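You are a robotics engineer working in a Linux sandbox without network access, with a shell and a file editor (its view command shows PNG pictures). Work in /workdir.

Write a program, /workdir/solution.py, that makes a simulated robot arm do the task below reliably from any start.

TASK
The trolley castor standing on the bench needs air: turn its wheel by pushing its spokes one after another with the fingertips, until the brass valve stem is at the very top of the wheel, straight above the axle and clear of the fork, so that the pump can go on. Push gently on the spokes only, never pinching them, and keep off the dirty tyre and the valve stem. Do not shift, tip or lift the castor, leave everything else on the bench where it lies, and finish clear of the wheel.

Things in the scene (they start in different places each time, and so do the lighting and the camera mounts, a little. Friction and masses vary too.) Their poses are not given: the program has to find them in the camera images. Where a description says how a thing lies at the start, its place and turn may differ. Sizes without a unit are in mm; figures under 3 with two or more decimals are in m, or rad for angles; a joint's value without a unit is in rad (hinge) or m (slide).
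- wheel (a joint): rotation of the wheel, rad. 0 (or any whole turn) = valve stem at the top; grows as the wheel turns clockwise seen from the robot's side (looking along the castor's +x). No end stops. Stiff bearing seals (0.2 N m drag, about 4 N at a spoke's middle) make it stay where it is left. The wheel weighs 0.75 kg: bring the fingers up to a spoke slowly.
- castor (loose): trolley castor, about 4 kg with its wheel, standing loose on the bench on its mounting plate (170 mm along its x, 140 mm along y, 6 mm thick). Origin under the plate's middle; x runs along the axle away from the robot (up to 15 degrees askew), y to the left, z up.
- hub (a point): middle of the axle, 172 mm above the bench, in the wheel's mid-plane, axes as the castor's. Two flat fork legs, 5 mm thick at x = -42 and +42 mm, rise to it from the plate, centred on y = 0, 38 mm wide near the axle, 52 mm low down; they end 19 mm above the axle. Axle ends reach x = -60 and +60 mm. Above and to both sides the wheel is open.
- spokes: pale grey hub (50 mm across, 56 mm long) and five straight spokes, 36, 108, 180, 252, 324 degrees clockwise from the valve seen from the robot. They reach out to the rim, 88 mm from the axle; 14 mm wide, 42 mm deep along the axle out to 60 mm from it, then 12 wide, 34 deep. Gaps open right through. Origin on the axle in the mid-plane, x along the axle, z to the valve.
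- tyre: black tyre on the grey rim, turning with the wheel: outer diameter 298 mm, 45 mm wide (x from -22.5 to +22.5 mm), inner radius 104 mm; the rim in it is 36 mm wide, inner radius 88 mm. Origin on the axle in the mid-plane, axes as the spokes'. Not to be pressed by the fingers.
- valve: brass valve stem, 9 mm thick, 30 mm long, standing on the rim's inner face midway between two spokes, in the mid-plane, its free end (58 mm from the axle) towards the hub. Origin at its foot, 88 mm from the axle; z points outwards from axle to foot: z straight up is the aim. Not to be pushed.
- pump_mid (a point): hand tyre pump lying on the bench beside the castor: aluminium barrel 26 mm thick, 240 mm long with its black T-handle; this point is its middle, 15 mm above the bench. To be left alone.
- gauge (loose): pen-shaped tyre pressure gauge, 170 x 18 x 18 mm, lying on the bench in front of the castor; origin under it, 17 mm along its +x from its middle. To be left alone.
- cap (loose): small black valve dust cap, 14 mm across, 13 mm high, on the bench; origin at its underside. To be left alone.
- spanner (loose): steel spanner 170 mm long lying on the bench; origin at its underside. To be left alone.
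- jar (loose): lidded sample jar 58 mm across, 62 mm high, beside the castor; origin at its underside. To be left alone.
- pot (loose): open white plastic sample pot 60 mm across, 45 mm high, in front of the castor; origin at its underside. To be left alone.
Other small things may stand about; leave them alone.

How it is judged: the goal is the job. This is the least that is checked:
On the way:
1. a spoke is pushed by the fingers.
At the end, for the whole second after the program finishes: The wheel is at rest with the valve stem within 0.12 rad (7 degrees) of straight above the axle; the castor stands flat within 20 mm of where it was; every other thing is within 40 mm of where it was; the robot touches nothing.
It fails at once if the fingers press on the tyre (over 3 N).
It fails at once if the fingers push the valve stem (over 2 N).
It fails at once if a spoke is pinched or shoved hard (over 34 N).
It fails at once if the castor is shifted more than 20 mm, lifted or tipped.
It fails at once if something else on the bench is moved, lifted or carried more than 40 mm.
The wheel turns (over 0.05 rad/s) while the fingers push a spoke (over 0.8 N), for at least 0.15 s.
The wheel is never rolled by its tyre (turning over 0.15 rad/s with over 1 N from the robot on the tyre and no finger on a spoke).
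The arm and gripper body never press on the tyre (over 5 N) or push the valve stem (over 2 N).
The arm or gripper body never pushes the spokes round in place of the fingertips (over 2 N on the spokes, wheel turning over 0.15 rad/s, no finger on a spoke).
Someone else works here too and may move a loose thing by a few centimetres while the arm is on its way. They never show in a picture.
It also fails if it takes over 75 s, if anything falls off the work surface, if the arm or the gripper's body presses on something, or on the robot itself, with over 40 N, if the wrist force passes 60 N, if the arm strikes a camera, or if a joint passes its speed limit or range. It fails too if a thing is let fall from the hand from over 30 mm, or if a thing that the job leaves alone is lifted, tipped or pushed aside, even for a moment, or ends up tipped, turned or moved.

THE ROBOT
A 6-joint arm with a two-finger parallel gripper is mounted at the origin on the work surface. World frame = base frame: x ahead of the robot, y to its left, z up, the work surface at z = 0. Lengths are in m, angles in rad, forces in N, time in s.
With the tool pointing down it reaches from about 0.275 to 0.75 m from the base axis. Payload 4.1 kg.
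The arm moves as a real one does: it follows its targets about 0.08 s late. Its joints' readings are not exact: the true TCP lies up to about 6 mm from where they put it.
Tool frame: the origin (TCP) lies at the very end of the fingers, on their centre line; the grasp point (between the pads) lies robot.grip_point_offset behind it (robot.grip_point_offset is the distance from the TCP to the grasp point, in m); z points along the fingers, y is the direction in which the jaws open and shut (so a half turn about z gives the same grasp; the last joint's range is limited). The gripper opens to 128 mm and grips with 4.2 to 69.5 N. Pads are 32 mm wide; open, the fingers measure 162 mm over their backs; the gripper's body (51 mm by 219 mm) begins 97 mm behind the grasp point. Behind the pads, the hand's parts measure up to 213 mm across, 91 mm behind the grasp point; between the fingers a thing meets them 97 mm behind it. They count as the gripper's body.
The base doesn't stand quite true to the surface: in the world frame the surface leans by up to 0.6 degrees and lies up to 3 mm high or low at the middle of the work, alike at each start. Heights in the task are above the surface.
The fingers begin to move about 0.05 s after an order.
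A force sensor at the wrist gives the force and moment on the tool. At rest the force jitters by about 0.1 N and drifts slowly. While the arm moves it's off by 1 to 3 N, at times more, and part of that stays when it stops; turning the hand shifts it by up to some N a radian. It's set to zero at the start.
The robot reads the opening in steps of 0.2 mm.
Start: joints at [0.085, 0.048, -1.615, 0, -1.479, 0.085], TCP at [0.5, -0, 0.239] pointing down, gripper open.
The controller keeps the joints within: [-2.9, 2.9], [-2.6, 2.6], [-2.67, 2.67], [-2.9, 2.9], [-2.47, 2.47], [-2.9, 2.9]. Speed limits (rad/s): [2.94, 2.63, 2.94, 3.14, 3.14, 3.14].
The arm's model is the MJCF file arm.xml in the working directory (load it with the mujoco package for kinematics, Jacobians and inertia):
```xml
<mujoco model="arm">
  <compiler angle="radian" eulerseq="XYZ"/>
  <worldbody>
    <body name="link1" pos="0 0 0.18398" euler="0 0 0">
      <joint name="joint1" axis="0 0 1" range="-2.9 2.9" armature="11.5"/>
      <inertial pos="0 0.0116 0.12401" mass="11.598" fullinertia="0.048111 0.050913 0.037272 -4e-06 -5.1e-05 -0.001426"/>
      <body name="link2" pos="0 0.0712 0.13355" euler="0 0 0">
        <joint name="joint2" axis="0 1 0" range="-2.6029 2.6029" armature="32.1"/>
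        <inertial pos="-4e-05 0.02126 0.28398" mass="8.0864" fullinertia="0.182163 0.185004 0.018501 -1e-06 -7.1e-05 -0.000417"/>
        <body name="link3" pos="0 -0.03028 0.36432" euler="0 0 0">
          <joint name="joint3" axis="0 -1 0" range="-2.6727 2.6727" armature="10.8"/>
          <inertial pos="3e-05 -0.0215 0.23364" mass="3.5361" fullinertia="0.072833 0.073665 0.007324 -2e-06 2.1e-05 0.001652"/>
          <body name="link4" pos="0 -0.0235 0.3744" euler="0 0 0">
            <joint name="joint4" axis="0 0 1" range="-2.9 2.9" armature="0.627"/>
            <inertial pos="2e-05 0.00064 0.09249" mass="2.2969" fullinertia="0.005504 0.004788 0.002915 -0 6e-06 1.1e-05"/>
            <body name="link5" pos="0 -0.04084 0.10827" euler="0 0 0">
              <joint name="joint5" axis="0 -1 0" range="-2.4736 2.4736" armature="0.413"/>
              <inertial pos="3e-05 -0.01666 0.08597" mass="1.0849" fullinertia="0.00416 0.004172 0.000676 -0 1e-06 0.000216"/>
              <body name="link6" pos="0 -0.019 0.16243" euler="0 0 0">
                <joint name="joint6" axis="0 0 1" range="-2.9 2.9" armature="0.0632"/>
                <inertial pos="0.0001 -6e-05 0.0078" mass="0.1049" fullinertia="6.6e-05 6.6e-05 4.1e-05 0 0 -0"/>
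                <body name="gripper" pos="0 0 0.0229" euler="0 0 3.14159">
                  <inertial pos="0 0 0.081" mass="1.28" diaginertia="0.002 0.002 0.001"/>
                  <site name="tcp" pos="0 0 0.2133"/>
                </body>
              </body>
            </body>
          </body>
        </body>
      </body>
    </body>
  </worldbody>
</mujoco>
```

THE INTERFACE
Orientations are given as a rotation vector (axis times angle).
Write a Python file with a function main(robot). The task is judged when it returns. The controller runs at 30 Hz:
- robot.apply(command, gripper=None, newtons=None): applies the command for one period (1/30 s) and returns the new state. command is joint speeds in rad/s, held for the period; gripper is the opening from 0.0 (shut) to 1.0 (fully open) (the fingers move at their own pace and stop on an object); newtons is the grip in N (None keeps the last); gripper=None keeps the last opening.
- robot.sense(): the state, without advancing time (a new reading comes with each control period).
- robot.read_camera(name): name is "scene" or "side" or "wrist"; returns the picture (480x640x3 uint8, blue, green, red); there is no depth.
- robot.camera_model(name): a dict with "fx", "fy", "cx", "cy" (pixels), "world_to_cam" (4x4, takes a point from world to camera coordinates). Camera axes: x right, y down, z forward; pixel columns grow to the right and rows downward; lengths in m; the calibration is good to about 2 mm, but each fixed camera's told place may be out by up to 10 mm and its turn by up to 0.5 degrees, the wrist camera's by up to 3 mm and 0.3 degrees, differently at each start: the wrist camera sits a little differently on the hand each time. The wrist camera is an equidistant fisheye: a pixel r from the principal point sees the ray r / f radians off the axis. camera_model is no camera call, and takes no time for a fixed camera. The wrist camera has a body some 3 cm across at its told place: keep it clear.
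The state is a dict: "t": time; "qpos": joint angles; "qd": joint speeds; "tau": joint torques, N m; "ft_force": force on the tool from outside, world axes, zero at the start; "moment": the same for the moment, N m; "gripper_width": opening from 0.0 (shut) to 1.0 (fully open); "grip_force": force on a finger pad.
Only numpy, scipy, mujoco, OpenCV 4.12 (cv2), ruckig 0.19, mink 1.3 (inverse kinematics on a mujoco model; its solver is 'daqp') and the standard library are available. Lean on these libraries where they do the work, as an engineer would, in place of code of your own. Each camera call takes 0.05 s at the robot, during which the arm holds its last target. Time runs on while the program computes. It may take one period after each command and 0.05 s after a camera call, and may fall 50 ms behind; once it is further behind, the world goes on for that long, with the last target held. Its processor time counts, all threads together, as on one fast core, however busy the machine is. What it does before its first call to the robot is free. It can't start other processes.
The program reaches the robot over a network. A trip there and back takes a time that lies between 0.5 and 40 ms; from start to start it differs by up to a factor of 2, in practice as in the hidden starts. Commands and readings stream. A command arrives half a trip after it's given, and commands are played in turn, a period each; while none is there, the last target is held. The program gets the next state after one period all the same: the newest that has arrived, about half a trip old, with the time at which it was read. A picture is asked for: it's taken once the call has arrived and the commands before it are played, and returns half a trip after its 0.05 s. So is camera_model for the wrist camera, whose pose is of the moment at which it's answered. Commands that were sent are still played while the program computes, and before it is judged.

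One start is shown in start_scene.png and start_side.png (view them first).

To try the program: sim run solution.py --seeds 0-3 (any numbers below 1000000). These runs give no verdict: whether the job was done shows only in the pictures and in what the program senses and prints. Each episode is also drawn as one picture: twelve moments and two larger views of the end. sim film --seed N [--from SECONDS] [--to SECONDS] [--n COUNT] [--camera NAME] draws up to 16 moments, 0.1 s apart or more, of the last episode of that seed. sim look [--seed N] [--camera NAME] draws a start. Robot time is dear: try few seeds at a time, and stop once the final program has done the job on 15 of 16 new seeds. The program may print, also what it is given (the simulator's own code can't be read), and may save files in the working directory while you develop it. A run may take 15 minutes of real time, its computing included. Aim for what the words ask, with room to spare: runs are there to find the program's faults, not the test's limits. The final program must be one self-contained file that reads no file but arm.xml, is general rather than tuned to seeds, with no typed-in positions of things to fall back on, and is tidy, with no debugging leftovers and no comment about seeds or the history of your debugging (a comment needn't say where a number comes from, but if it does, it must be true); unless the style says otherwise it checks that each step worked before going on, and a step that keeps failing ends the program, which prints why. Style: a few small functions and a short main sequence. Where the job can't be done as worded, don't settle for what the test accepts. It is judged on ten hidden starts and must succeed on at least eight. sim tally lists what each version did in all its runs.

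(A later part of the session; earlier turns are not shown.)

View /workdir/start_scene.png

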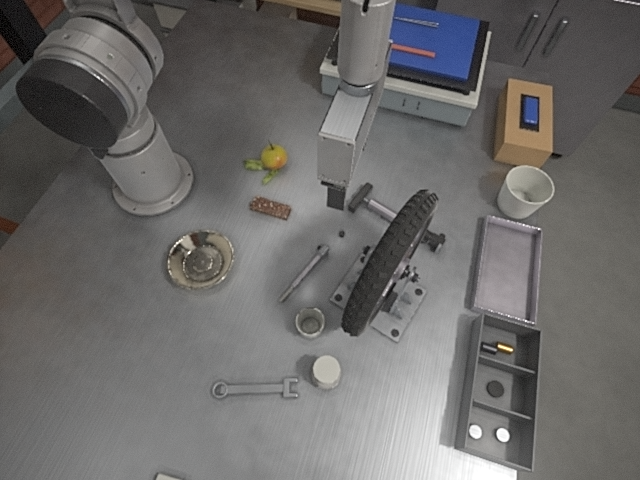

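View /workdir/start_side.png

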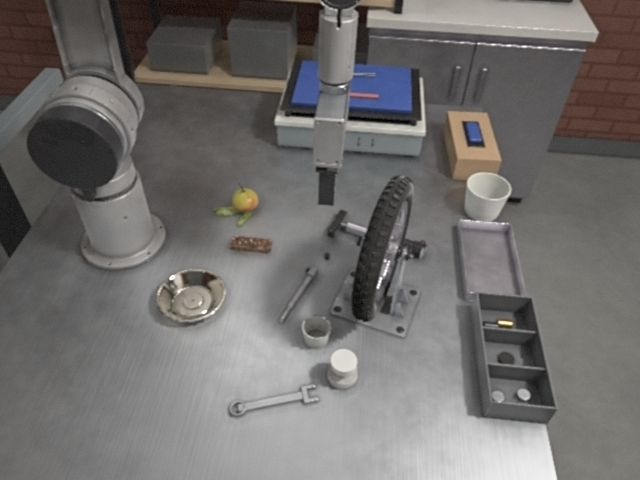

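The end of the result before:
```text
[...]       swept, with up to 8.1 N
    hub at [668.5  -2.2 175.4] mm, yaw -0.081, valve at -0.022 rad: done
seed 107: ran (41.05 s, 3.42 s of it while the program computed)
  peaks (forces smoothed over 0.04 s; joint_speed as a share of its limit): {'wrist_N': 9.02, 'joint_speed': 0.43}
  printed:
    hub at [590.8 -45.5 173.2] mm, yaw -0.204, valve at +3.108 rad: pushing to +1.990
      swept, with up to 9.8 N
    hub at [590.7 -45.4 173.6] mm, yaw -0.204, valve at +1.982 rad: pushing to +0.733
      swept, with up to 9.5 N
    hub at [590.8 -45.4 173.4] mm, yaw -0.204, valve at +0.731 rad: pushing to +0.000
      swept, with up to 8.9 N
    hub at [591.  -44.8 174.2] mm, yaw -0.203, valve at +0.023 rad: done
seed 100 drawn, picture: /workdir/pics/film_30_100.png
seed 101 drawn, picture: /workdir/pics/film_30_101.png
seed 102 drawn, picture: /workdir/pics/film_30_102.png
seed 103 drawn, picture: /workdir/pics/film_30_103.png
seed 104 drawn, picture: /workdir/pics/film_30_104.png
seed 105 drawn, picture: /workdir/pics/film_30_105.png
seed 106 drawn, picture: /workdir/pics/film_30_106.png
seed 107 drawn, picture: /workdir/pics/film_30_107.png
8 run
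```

```bash
cd /workdir; sim run solution.py --seeds 108-115 | grep -v drawn; python3 -c "
import cv2,glob,numpy as np
ims=[]
for s in range(100,116):
    im=cv2.imread(glob.glob(f'pics/film_*_{s}.png')[0])[675:,:600][40:330,110:490]; im=cv2.resize(im,None,fx=1.3,fy=1.3,interpolation=cv2.INTER_CUBIC); cv2.putText(im,str(s),(5,25),0,.8,(0,255,255),2); ims.append(im)
cv2.imwrite('m.png',np.vstack([np.hstack(ims[i:i+4]) for i in range(0,16,4)]))"
```

View /workdir/m.png

```text
seed 108: ran (39.77 s, 3.6 s of it while the program computed)
  peaks (forces smoothed over 0.04 s; joint_speed as a share of its limit): {'wrist_N': 9.06, 'joint_speed': 0.43}
  printed:
    hub at [602.1 -56.3 170.3] mm, yaw -0.320, valve at +2.414 rad: pushing to +1.990
      swept, with up to 9.9 N
    hub at [602.4 -56.  170.7] mm, yaw -0.320, valve at +1.939 rad: pushing to +0.733
      swept, with up to 9.4 N
    hub at [602.4 -56.  170.7] mm, yaw -0.319, valve at +0.716 rad: pushing to +0.000
      swept, with up to 9.5 N
    hub at [602.8 -55.4 171.4] mm, yaw -0.320, valve at -0.013 rad: done
seed 109: ran (47.65 s, 4.31 s of it while the program computed)
  peaks (forces smoothed over 0.04 s; joint_speed as a share of its limit): {'wrist_N': 9.23, 'joint_speed': 0.43}
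  printed:
    hub at [619.   -8.  174.7] mm, yaw -0.220, valve at -2.879 rad: pushing to -1.990
      swept, with up to 10.1 N
    hub at [618.9  -8.1 174.9] mm, yaw -0.219, valve at -2.029 rad: pushing to -0.733
      swept, with up to 9.1 N
    hub at [618.8  -8.1 175. ] mm, yaw -0.220, valve at -0.784 rad: pushing to -0.000
      swept, with up to 8.1 N
    hub at [619.   -7.9 175.1] mm, yaw -0.220, valve at -0.077 rad: pushing to -0.000
      swept, with up to 6.7 N
    hub at [618.7  -7.9 174.9] mm, yaw -0.220, valve at -0.011 rad: done
seed 110: ran (45.93 s, 4.31 s of it while the program computed)
  peaks (forces smoothed over 0.04 s; joint_speed as a share of its limit): {'wrist_N': 10.45, 'joint_speed': 0.43}
  printed:
    hub at [632.2  25.2 175.5] mm, yaw +0.314, valve at +2.416 rad: pushing to +1.990
      swept, with up to 11.4 N
    hub at [632.1  25.  175.2] mm, yaw +0.314, valve at +2.004 rad: pushing to +0.733
      swept, with up to 9.6 N
    hub at [632.2  25.1 174.9] mm, yaw +0.314, valve at +0.749 rad: pushing to +0.000
      swept, with up to 8.8 N
    hub at [632.1  25.2 175.5] mm, yaw +0.313, valve at +0.094 rad: pushing to +0.000
      swept, with up to 8.6 N
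    hub at [632.3  25.  175.2] mm, yaw +0.314, valve at +0.027 rad: done
seed 111: ran (45.33 s, 4.12 s of it while the program computed)
  peaks (forces smoothed over 0.04 s; joint_speed as a share of its limit): {'wrist_N': 9.05, 'joint_speed': 0.43}
  printed:
    hub at [ 568.9 -220.1  175.2] mm, yaw -0.392, valve at -2.404 rad: pushing to -1.990
      swept, with up to 9.8 N
    hub at [ 569.  -220.   175.3] mm, yaw -0.393, valve at -1.974 rad: pushing to -0.733
      swept, with up to 9.7 N
    hub at [ 569.  -220.2  175.3] mm, yaw -0.391, valve at -0.729 rad: pushing to -0.000
      swept, with up to 9.0 N
    hub at [ 568.9 -220.2  175.1] mm, yaw -0.391, valve at -0.058 rad: pushing to -0.000
      swept, with up to 7.4 N
    hub at [ 569.6 -220.   175.8] mm, yaw -0.390, valve at +0.005 rad: done
seed 112: ran (38.72 s, 3.65 s of it while the program computed)
  peaks (forces smoothed over 0.04 s; joint_speed as a share of its limit): {'wrist_N': 9.3, 'joint_speed': 0.43}
  printed:
    hub at [663.2  87.5 173.3] mm, yaw -0.312, valve at +1.954 rad: pushing to +0.733
      swept, with up to 10.1 N
    hub at [663.1  87.5 173.6] mm, yaw -0.312, valve at +0.757 rad: pushing to +0.000
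      swept, with up to 8.9 N
    hub at [663.2  87.4 173.6] mm, yaw -0.312, valve at +0.081 rad: pushing to +0.000
      swept, with up to 6.6 N
    hub at [663.5  88.2 174. ] mm, yaw -0.312, valve at -0.012 rad: done
seed 113: ran (46.28 s, 4.17 s of it while the program computed)
  peaks (forces smoothed over 0.04 s; joint_speed as a share of its limit): {'wrist_N': 11.78, 'joint_speed': 0.43}
  printed:
    hub at [ 628.8 -105.5  177.5] mm, yaw +0.410, valve at +3.003 rad: pushing to +1.990
      swept, with up to 12.1 N
    hub at [ 628.9 -105.6  177. ] mm, yaw +0.410, valve at +1.981 rad: pushing to +0.733
      swept, with up to 11.8 N
    hub at [ 629.  -105.5  176.8] mm, yaw +0.410, valve at +0.716 rad: pushing to +0.000
      swept, with up to 10.1 N
    hub at [ 628.8 -105.6  177.5] mm, yaw +0.410, valve at +0.064 rad: pushing to +0.000
      swept, with up to 7.8 N
    hub at [ 629.  -105.8  176.7] mm, yaw +0.411, valve at +0.002 rad: done
seed 114: ran (38.83 s, 3.32 s of it while the program computed)
  peaks (forces smoothed over 0.04 s; joint_speed as a share of its limit): {'wrist_N': 9.7, 'joint_speed': 0.43}
  printed:
    hub at [ 641.9 -198.1  173.8] mm, yaw -0.083, valve at -2.860 rad: pushing to -1.990
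      swept, with up to 9.3 N
    hub at [ 642.  -198.1  173.9] mm, yaw -0.083, valve at -1.975 rad: pushing to -0.733
      swept, with up to 9.9 N
    hub at [ 642.1 -198.1  173.8] mm, yaw -0.083, valve at -0.734 rad: pushing to -0.000
      swept, with up to 10.0 N
    hub at [ 642.8 -198.2  174.7] mm, yaw -0.084, valve at -0.005 rad: done
seed 115: ran (30.69 s, 2.83 s of it while the program computed)
  peaks (forces smoothed over 0.04 s; joint_speed as a share of its limit): {'wrist_N': 9.52, 'joint_speed': 0.43}
  printed:
    hub at [628.5   4.8 172.8] mm, yaw -0.114, valve at +1.743 rad: pushing to +0.733
      swept, with up to 9.9 N
    hub at [628.7   4.8 173. ] mm, yaw -0.114, valve at +0.702 rad: pushing to +0.000
      swept, with up to 9.0 N
    hub at [629.1   5.2 173.8] mm, yaw -0.113, valve at -0.017 rad: done
8 run
```

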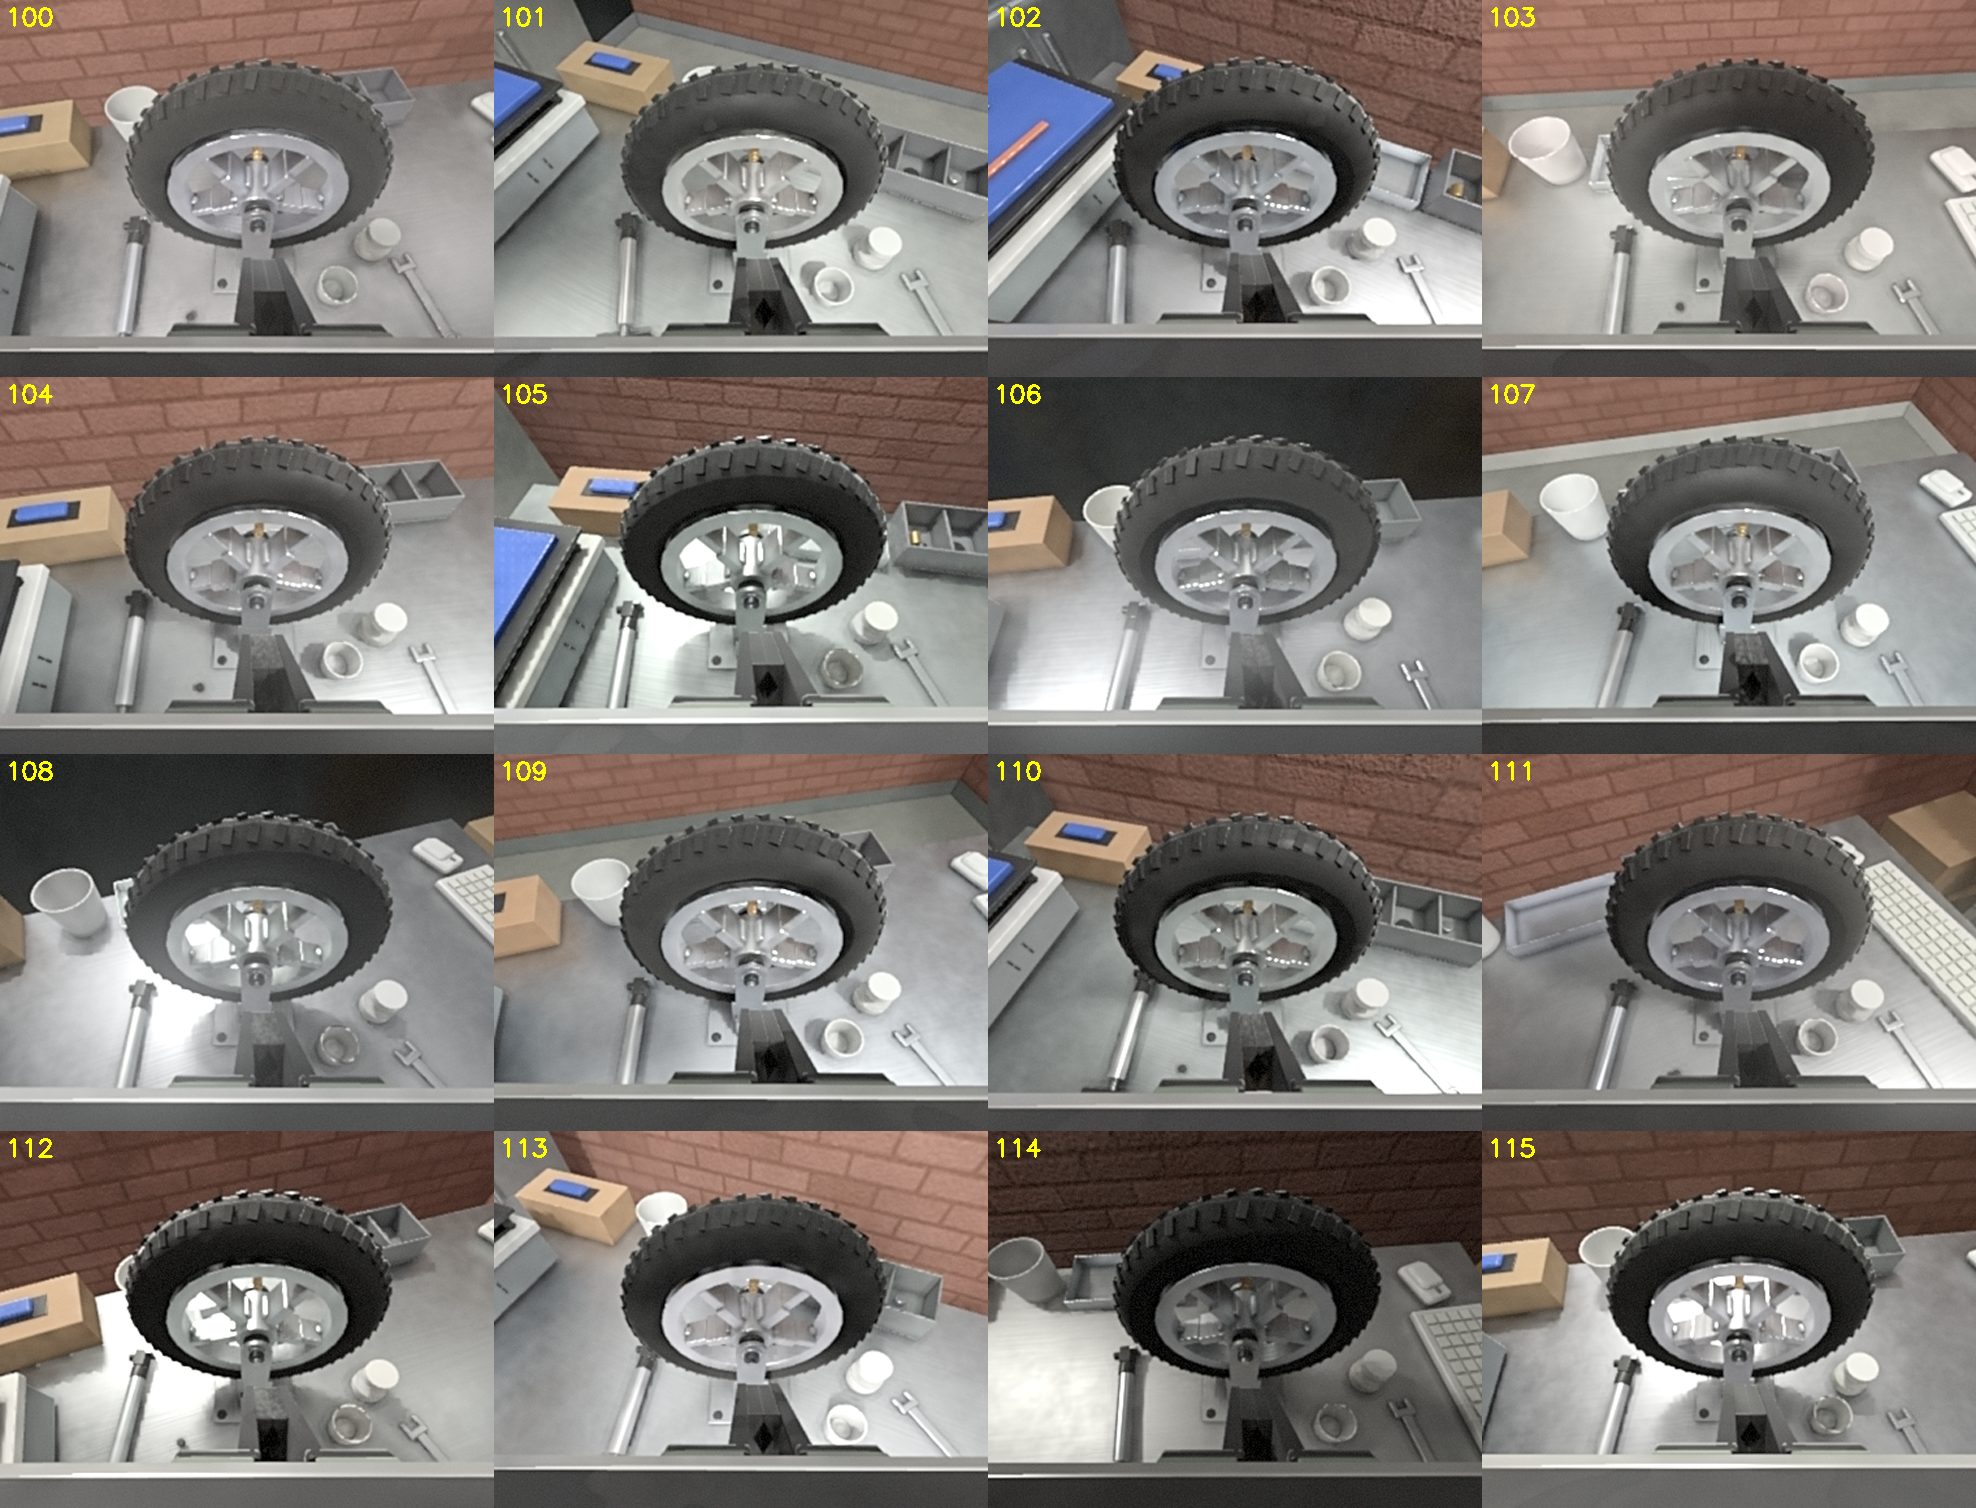

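```bash
cd /workdir; python3 -c "
import cv2,glob,numpy as np
ims=[]
for s in range(100,116):
    im=cv2.imread(glob.glob(f'pics/film_*_{s}.png')[0]); a,b=im[:225,:300],im[450:675,900:1200]
    g=lambda x:cv2.cvtColor(x,cv2.COLOR_BGR2GRAY).astype('f4'); A,B=g(a),g(b); B*=np.median(A)/np.median(B)
    ims.append(cv2.resize(np.clip(np.dstack([A,A,B]),0,255).astype('uint8')[30:,40:280],None,fx=2,fy=2,interpolation=cv2.INTER_CUBIC))
cv2.imwrite('m.png',np.vstack([np.hstack(ims[i:i+4]) for i in range(0,16,4)]))"; sim tally solution.py; sed -n 1,62p solution.py; sed -n '/- the job/,$p' solution.py; cp pics/film_*_102.png m2.png
```

View /workdir/m.png

View /workdir/m2.png

```text
version 1, dev/p0.py: 1 runs, on seeds 0; peak wrist force 0 N, highest fall 0 mm, largest shift of a thing to be left alone 0 mm
version 2, dev/p1.py: 3 runs, on seeds 1-3; peak wrist force 4 N, highest fall 0 mm, largest shift of a thing to be left alone 0 mm
version 3, dev/p2.py: 6 runs, on seeds 4-9; peak wrist force 3 N, highest fall 0 mm, largest shift of a thing to be left alone 0 mm
version 4, dev/run.py: 8 runs, on seeds 3-4,10-15; peak wrist force 10 N, highest fall 0 mm, largest shift of a thing to be left alone 6 mm
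version 5, dev/run2.py: 1 runs, on seeds 14; peak wrist force 8 N, highest fall 0 mm, largest shift of a thing to be left alone 6 mm
version 6, dev/run.py: 3 runs, on seeds 4,14-15; peak wrist force 10 N, highest fall 0 mm, largest shift of a thing to be left alone 1 mm
version 7, solution.py as it stands: 16 runs, on seeds 100-115; peak wrist force 12 N, highest fall 0 mm, largest shift of a thing to be left alone 1 mm
"""Turn a castor's wheel by its spokes until the valve stem is at the top.

The wrist camera finds the wheel by the edge of its rim, its turn by the edges of the
spokes and the valve by its colour. The shut fingers, slanting down, reach a little way
into a gap (never the valve's) and press the spoke below them down the side of the wheel:
a downward push holds the castor on the bench, where one across the top would slide it.
The wheel is measured again before and after every stroke.

A castor pose is (x, y, z of the hub, yaw, lean). Angles on the wheel are clockwise
from the top, seen from the robot.
"""
import cv2
import mink
import mujoco
import numpy as np
import ruckig
from scipy.interpolate import CubicSpline
from scipy.ndimage import map_coordinates
from scipy.optimize import brentq, least_squares
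from scipy.spatial.transform import Rotation, Slerp

# The wheel.
HUB_HEIGHT = 0.172
GAP = 2 * np.pi / 5
SPOKES = GAP * (np.arange(5) + 0.5)
SPOKE_PARTS = ((0.025, 0.060, 0.007, 0.021),   # from radius, to radius, half width, half depth
               (0.060, 0.088, 0.006, 0.017))
RIM_FACE = -0.018
RIM_EDGE = 0.1066            # radius at which the pictures show grey rim meeting black tyre

# The hand. Its "tip" is the middle of the shut fingers' upper, leading edge.
PITCH = np.radians(50)       # below the horizontal: keeps off the elbow's stop and wrist singularity
FINGER_HALF = 0.016
TIP_DEPTH = -0.008           # castor x of the tip while it pushes
FINGER_RADIUS = 0.076        # within the rim, the fingers stay this near to the axle
TIP_SIDE = 0.055             # the tip goes no further out than this, so as not to drag along the spoke
STANDOFF_DEPTH, STANDOFF_HEIGHT = -0.082, 0.052
OVERVIEW = (0.42, 0.0, 0.30)                   # world place of the tip for the first look
SIDE_VIEWS = (((-0.12, 0.13, 0.08), -0.2),     # castor-frame place of the tip, turn of the hand
              ((-0.12, -0.13, 0.08), 0.2))
CLEAR = (-0.12, 0.0, 0.08)

# The motion.
DT = 1 / 30
TRAVEL_SPEED, ENTRY_SPEED, PUSH_SPEED = 0.2, 0.05, 0.022
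JOINT_SPEED = 1.3
TRAVEL_FORCE, ENTRY_FORCE, PUSH_FORCE = 10.0, 7.0, 18.0
FIRST_GAP, LAST_GAP = np.radians([14, 102])    # the range in which a stroke keeps its gap's middle
FIRST_TRIM = -0.09           # the first try for the top aims short, so as not to overshoot
TOLERANCE = 0.035
MAX_FAULTS = 3
LAST_STROKE_TIME = 54.0


class Failure(Exception):
    """The job cannot go on."""


# ---------------------------------------------------------------- geometry

def wrap(angle, period=2 * np.pi):
    return (angle + period / 2) % period - period / 2
# ---------------------------------------------------------------- the job

def describe(castor, valve):
    return f"hub at {np.round(castor[:3] * 1000, 1)} mm, yaw {castor[3]:+.3f}, valve at {valve:+.3f} rad"


def look(arm):
    """A sight of the wheel from where the hand is: (view, castor pose, spoke angle)."""
    for _ in range(MAX_FAULTS):
        arm.rest(0.5)
        view = View(arm.robot.read_camera("wrist"), arm.robot.camera_model("wrist"))
        castor = find_castor(view)
        spokes = None if castor is None else find_spokes(view, castor)
        if spokes is not None:
            return view, castor, spokes
    raise Failure("the wheel's rim and spokes cannot be made out")


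def survey(arm):
    """The castor's pose and the valve's angle. Looks from both sides, as the fork can hide the valve."""
    sights = [look(arm)]
    for _ in range(2):
        for tip, turn in SIDE_VIEWS:
            arm.travel(hand_at(sights[-1][1], tip, turn))
            sights.append(look(arm))
        valve = find_valve(sights)
        if valve is not None:
            return sights[-1][1], valve
    raise Failure("the valve cannot be made out")


def measure(arm, expected):
    """The castor's pose and the valve's angle, taking the valve's gap to be the one nearest `expected`."""
    _, castor, spokes = look(arm)
    return castor, expected + wrap(spokes - expected, GAP)


def plan_stroke(valve):
    """The way to turn (+1 clockwise), the angle of the gap to enter and the valve's angle afterwards."""
    way = -np.sign(valve)
    ahead = GAP * np.ceil((abs(valve) + FIRST_GAP) / GAP)    # from the valve to that gap
    return way, valve + way * ahead, -way * max(0.0, ahead - LAST_GAP)


def line_up(arm, castor, valve):
    """Stand before the next gap and measure again from there, following the castor if it was moved."""
    for _ in range(MAX_FAULTS):
        entry = plan_stroke(valve)[1]
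        arm.travel(hand_at(castor, tip_before_wheel(entry)))
        hub = castor[:3]
        castor, valve = measure(arm, valve)
        if np.linalg.norm(castor[:3] - hub) < 0.012 and abs(plan_stroke(valve)[1] - entry) < 0.1:
            return castor, valve
    raise Failure("the castor does not stay still")


def stroke(arm, castor, gap, gap_goal):
    """Reach into a gap, push it round to its goal and come out. False if the fingers were blocked."""
    start = gap + 0.04 * np.sin(gap)    # the slanting fingers need more room above than below
    end = np.sign(gap) * brentq(lambda a: spoke_pushed_to(a) - abs(gap_goal) - GAP / 2, 0.5, 2.2)
    arc = [hand_at(castor, tip_in_wheel(a)) for a in np.linspace(start, end, 25)]
    entered = arm.line_to(arc[0], ENTRY_SPEED, ENTRY_FORCE)
    swept = entered and arm.follow(arc, PUSH_SPEED, PUSH_FORCE)
    print(f"  {'swept' if swept else 'blocked'}, with up to {arm.peak_force:.1f} N")
    side = to_castor(castor, arm.pose()[0])[1]
    arm.line_to(hand_at(castor, [STANDOFF_DEPTH, side, STANDOFF_HEIGHT]), 2 * ENTRY_SPEED, np.inf)
    return swept


def turn_wheel(arm, castor, valve):
    """Push one spoke after another until the valve is measured to be at the top."""
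    trim = FIRST_TRIM    # extra push on a stroke for the top, learnt from how the last one ended
    faults = 0
    while abs(valve) > TOLERANCE:
        if faults == MAX_FAULTS or arm.state["t"] > LAST_STROKE_TIME:
            raise Failure(f"{faults} strokes failed, {arm.state['t']:.0f} s gone, {describe(castor, valve)}")
        castor, valve = line_up(arm, castor, valve)
        way, gap, goal = plan_stroke(valve)
        print(f"{describe(castor, valve)}: pushing to {goal:+.3f}")
        swept = stroke(arm, castor, gap, gap + goal - valve + (way * trim if goal == 0 else 0))
        castor, valve = measure(arm, goal)
        if not swept or abs(valve - goal) > 0.3:
            faults += 1
            castor, valve = survey(arm)
        elif goal == 0:
            trim -= way * valve
    return castor


def main(robot):
    arm = Arm(robot)
    try:
        arm.travel(hand_pose(np.array(OVERVIEW), 0.0))
        for _ in range(2):
            castor, valve = survey(arm)
            if arm.state["gripper_width"] > 0.03:
                raise Failure("the fingers did not shut")
            castor = turn_wheel(arm, castor, valve)
            arm.travel(hand_at(castor, CLEAR))
            sight = look(arm)
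            valve = find_valve([sight])
            if valve is not None and abs(valve) < 2 * TOLERANCE:
                print(f"{describe(sight[1], valve)}: done")
                return
        raise Failure("the valve is not seen at the top")
    except Failure as why:
        print(f"stopped: {why}")
```

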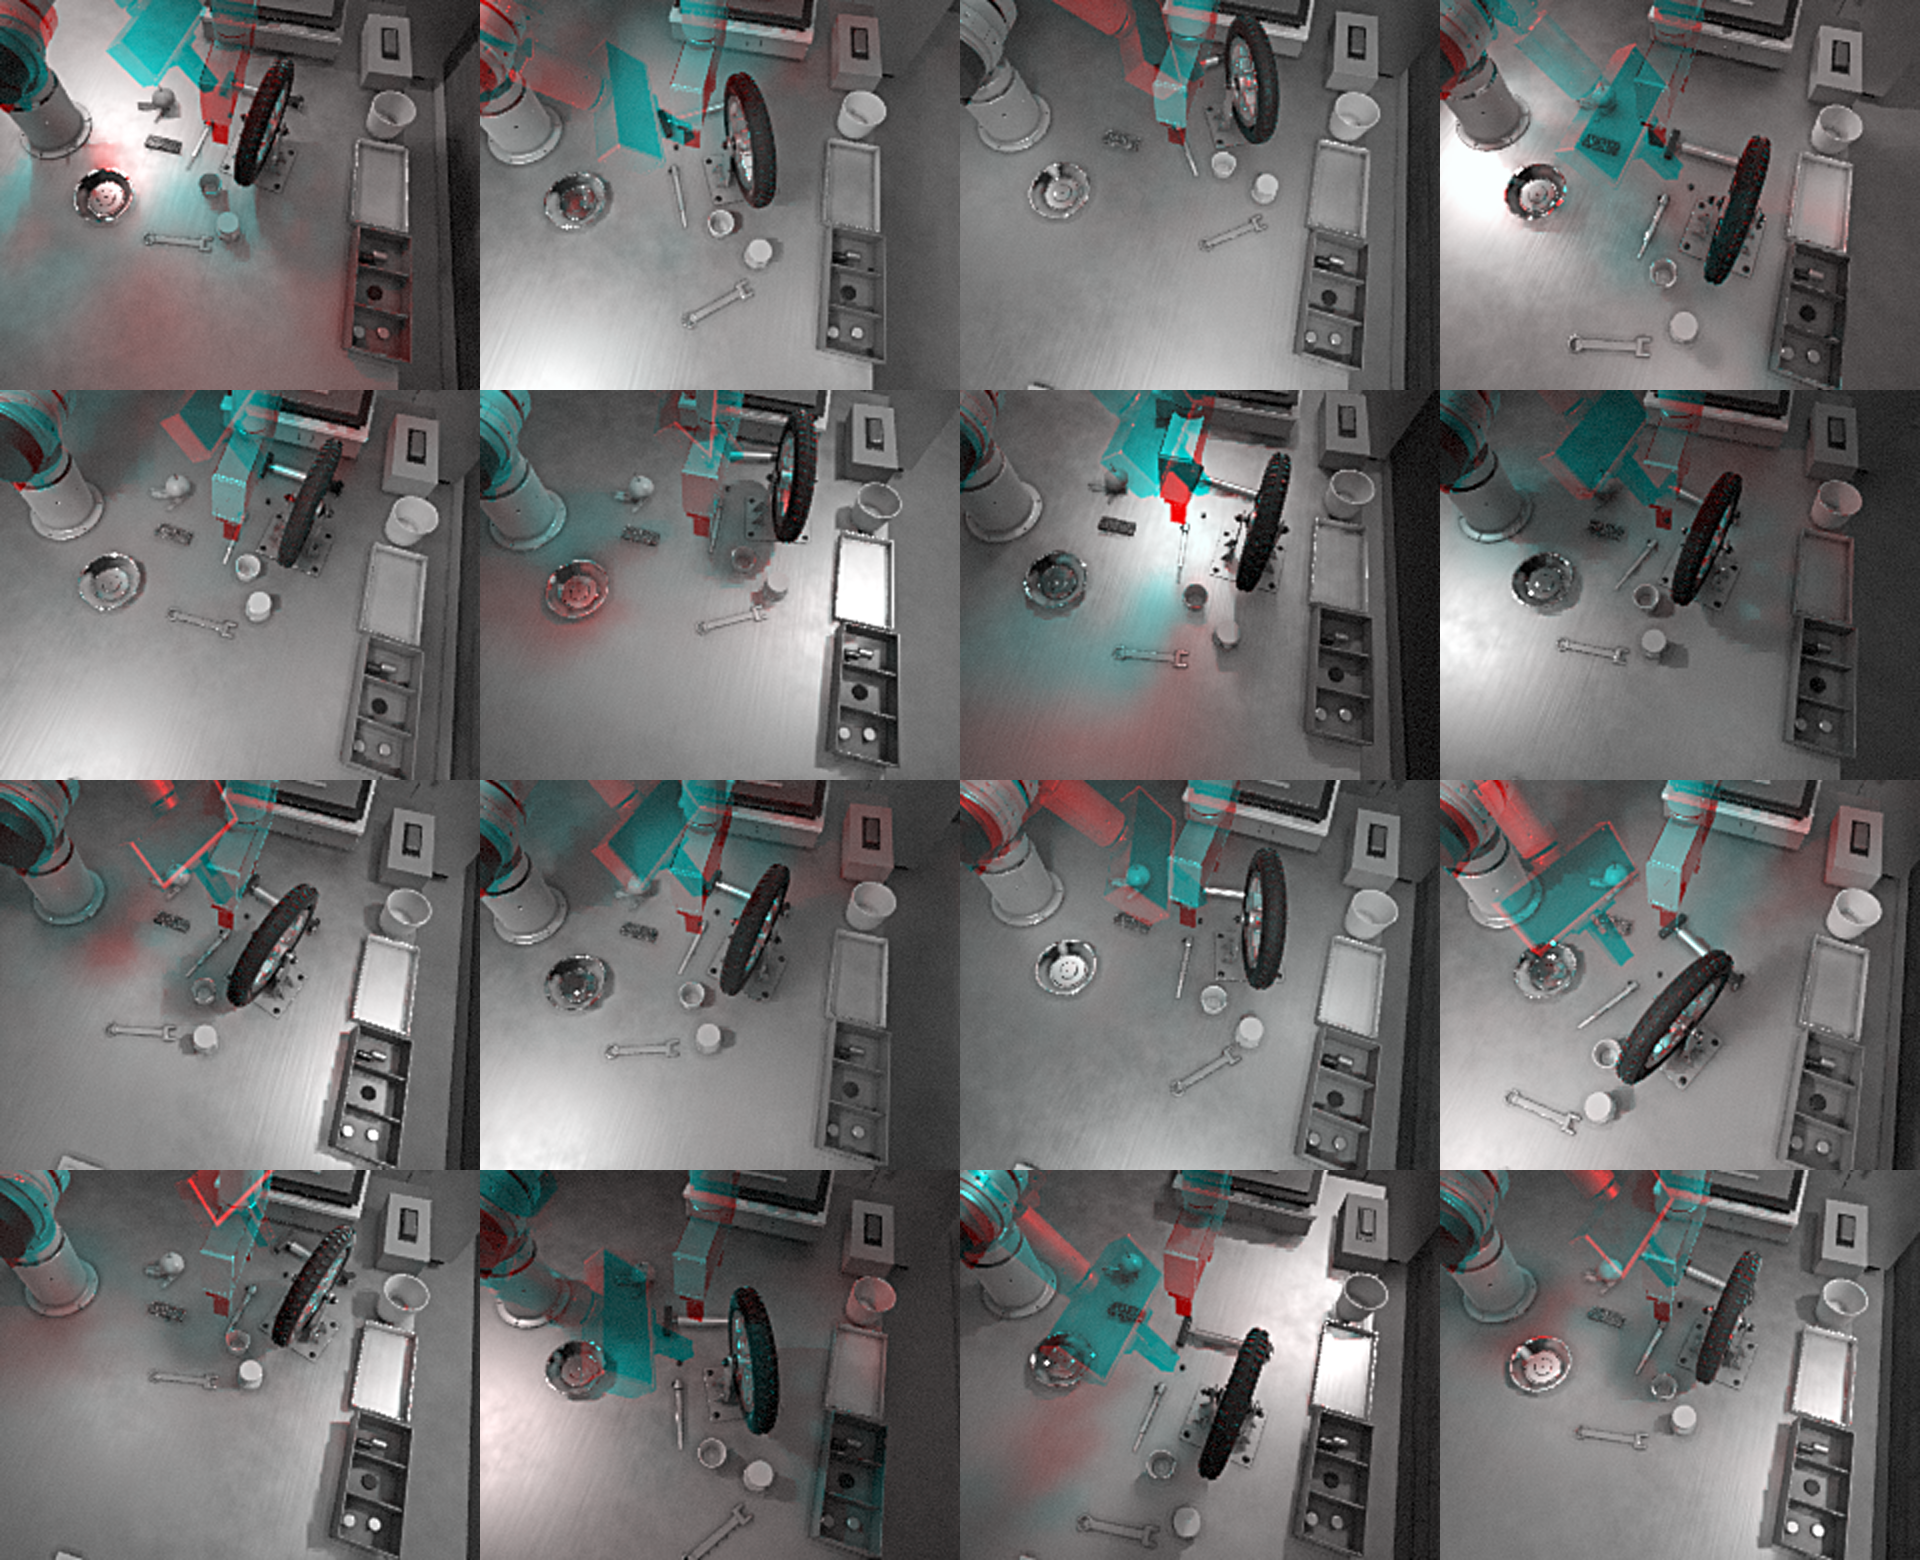

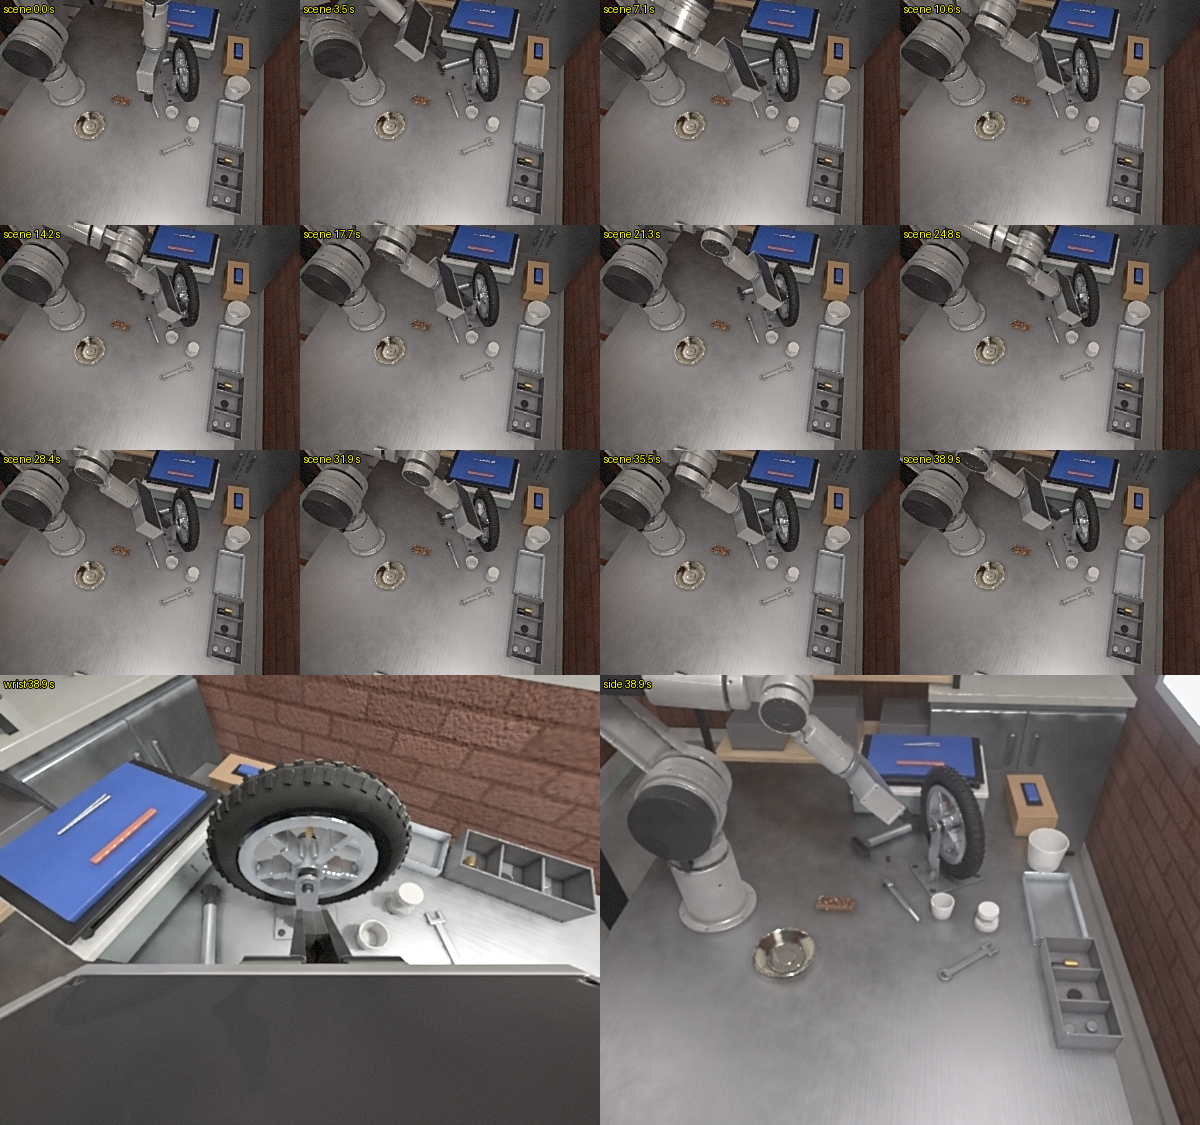

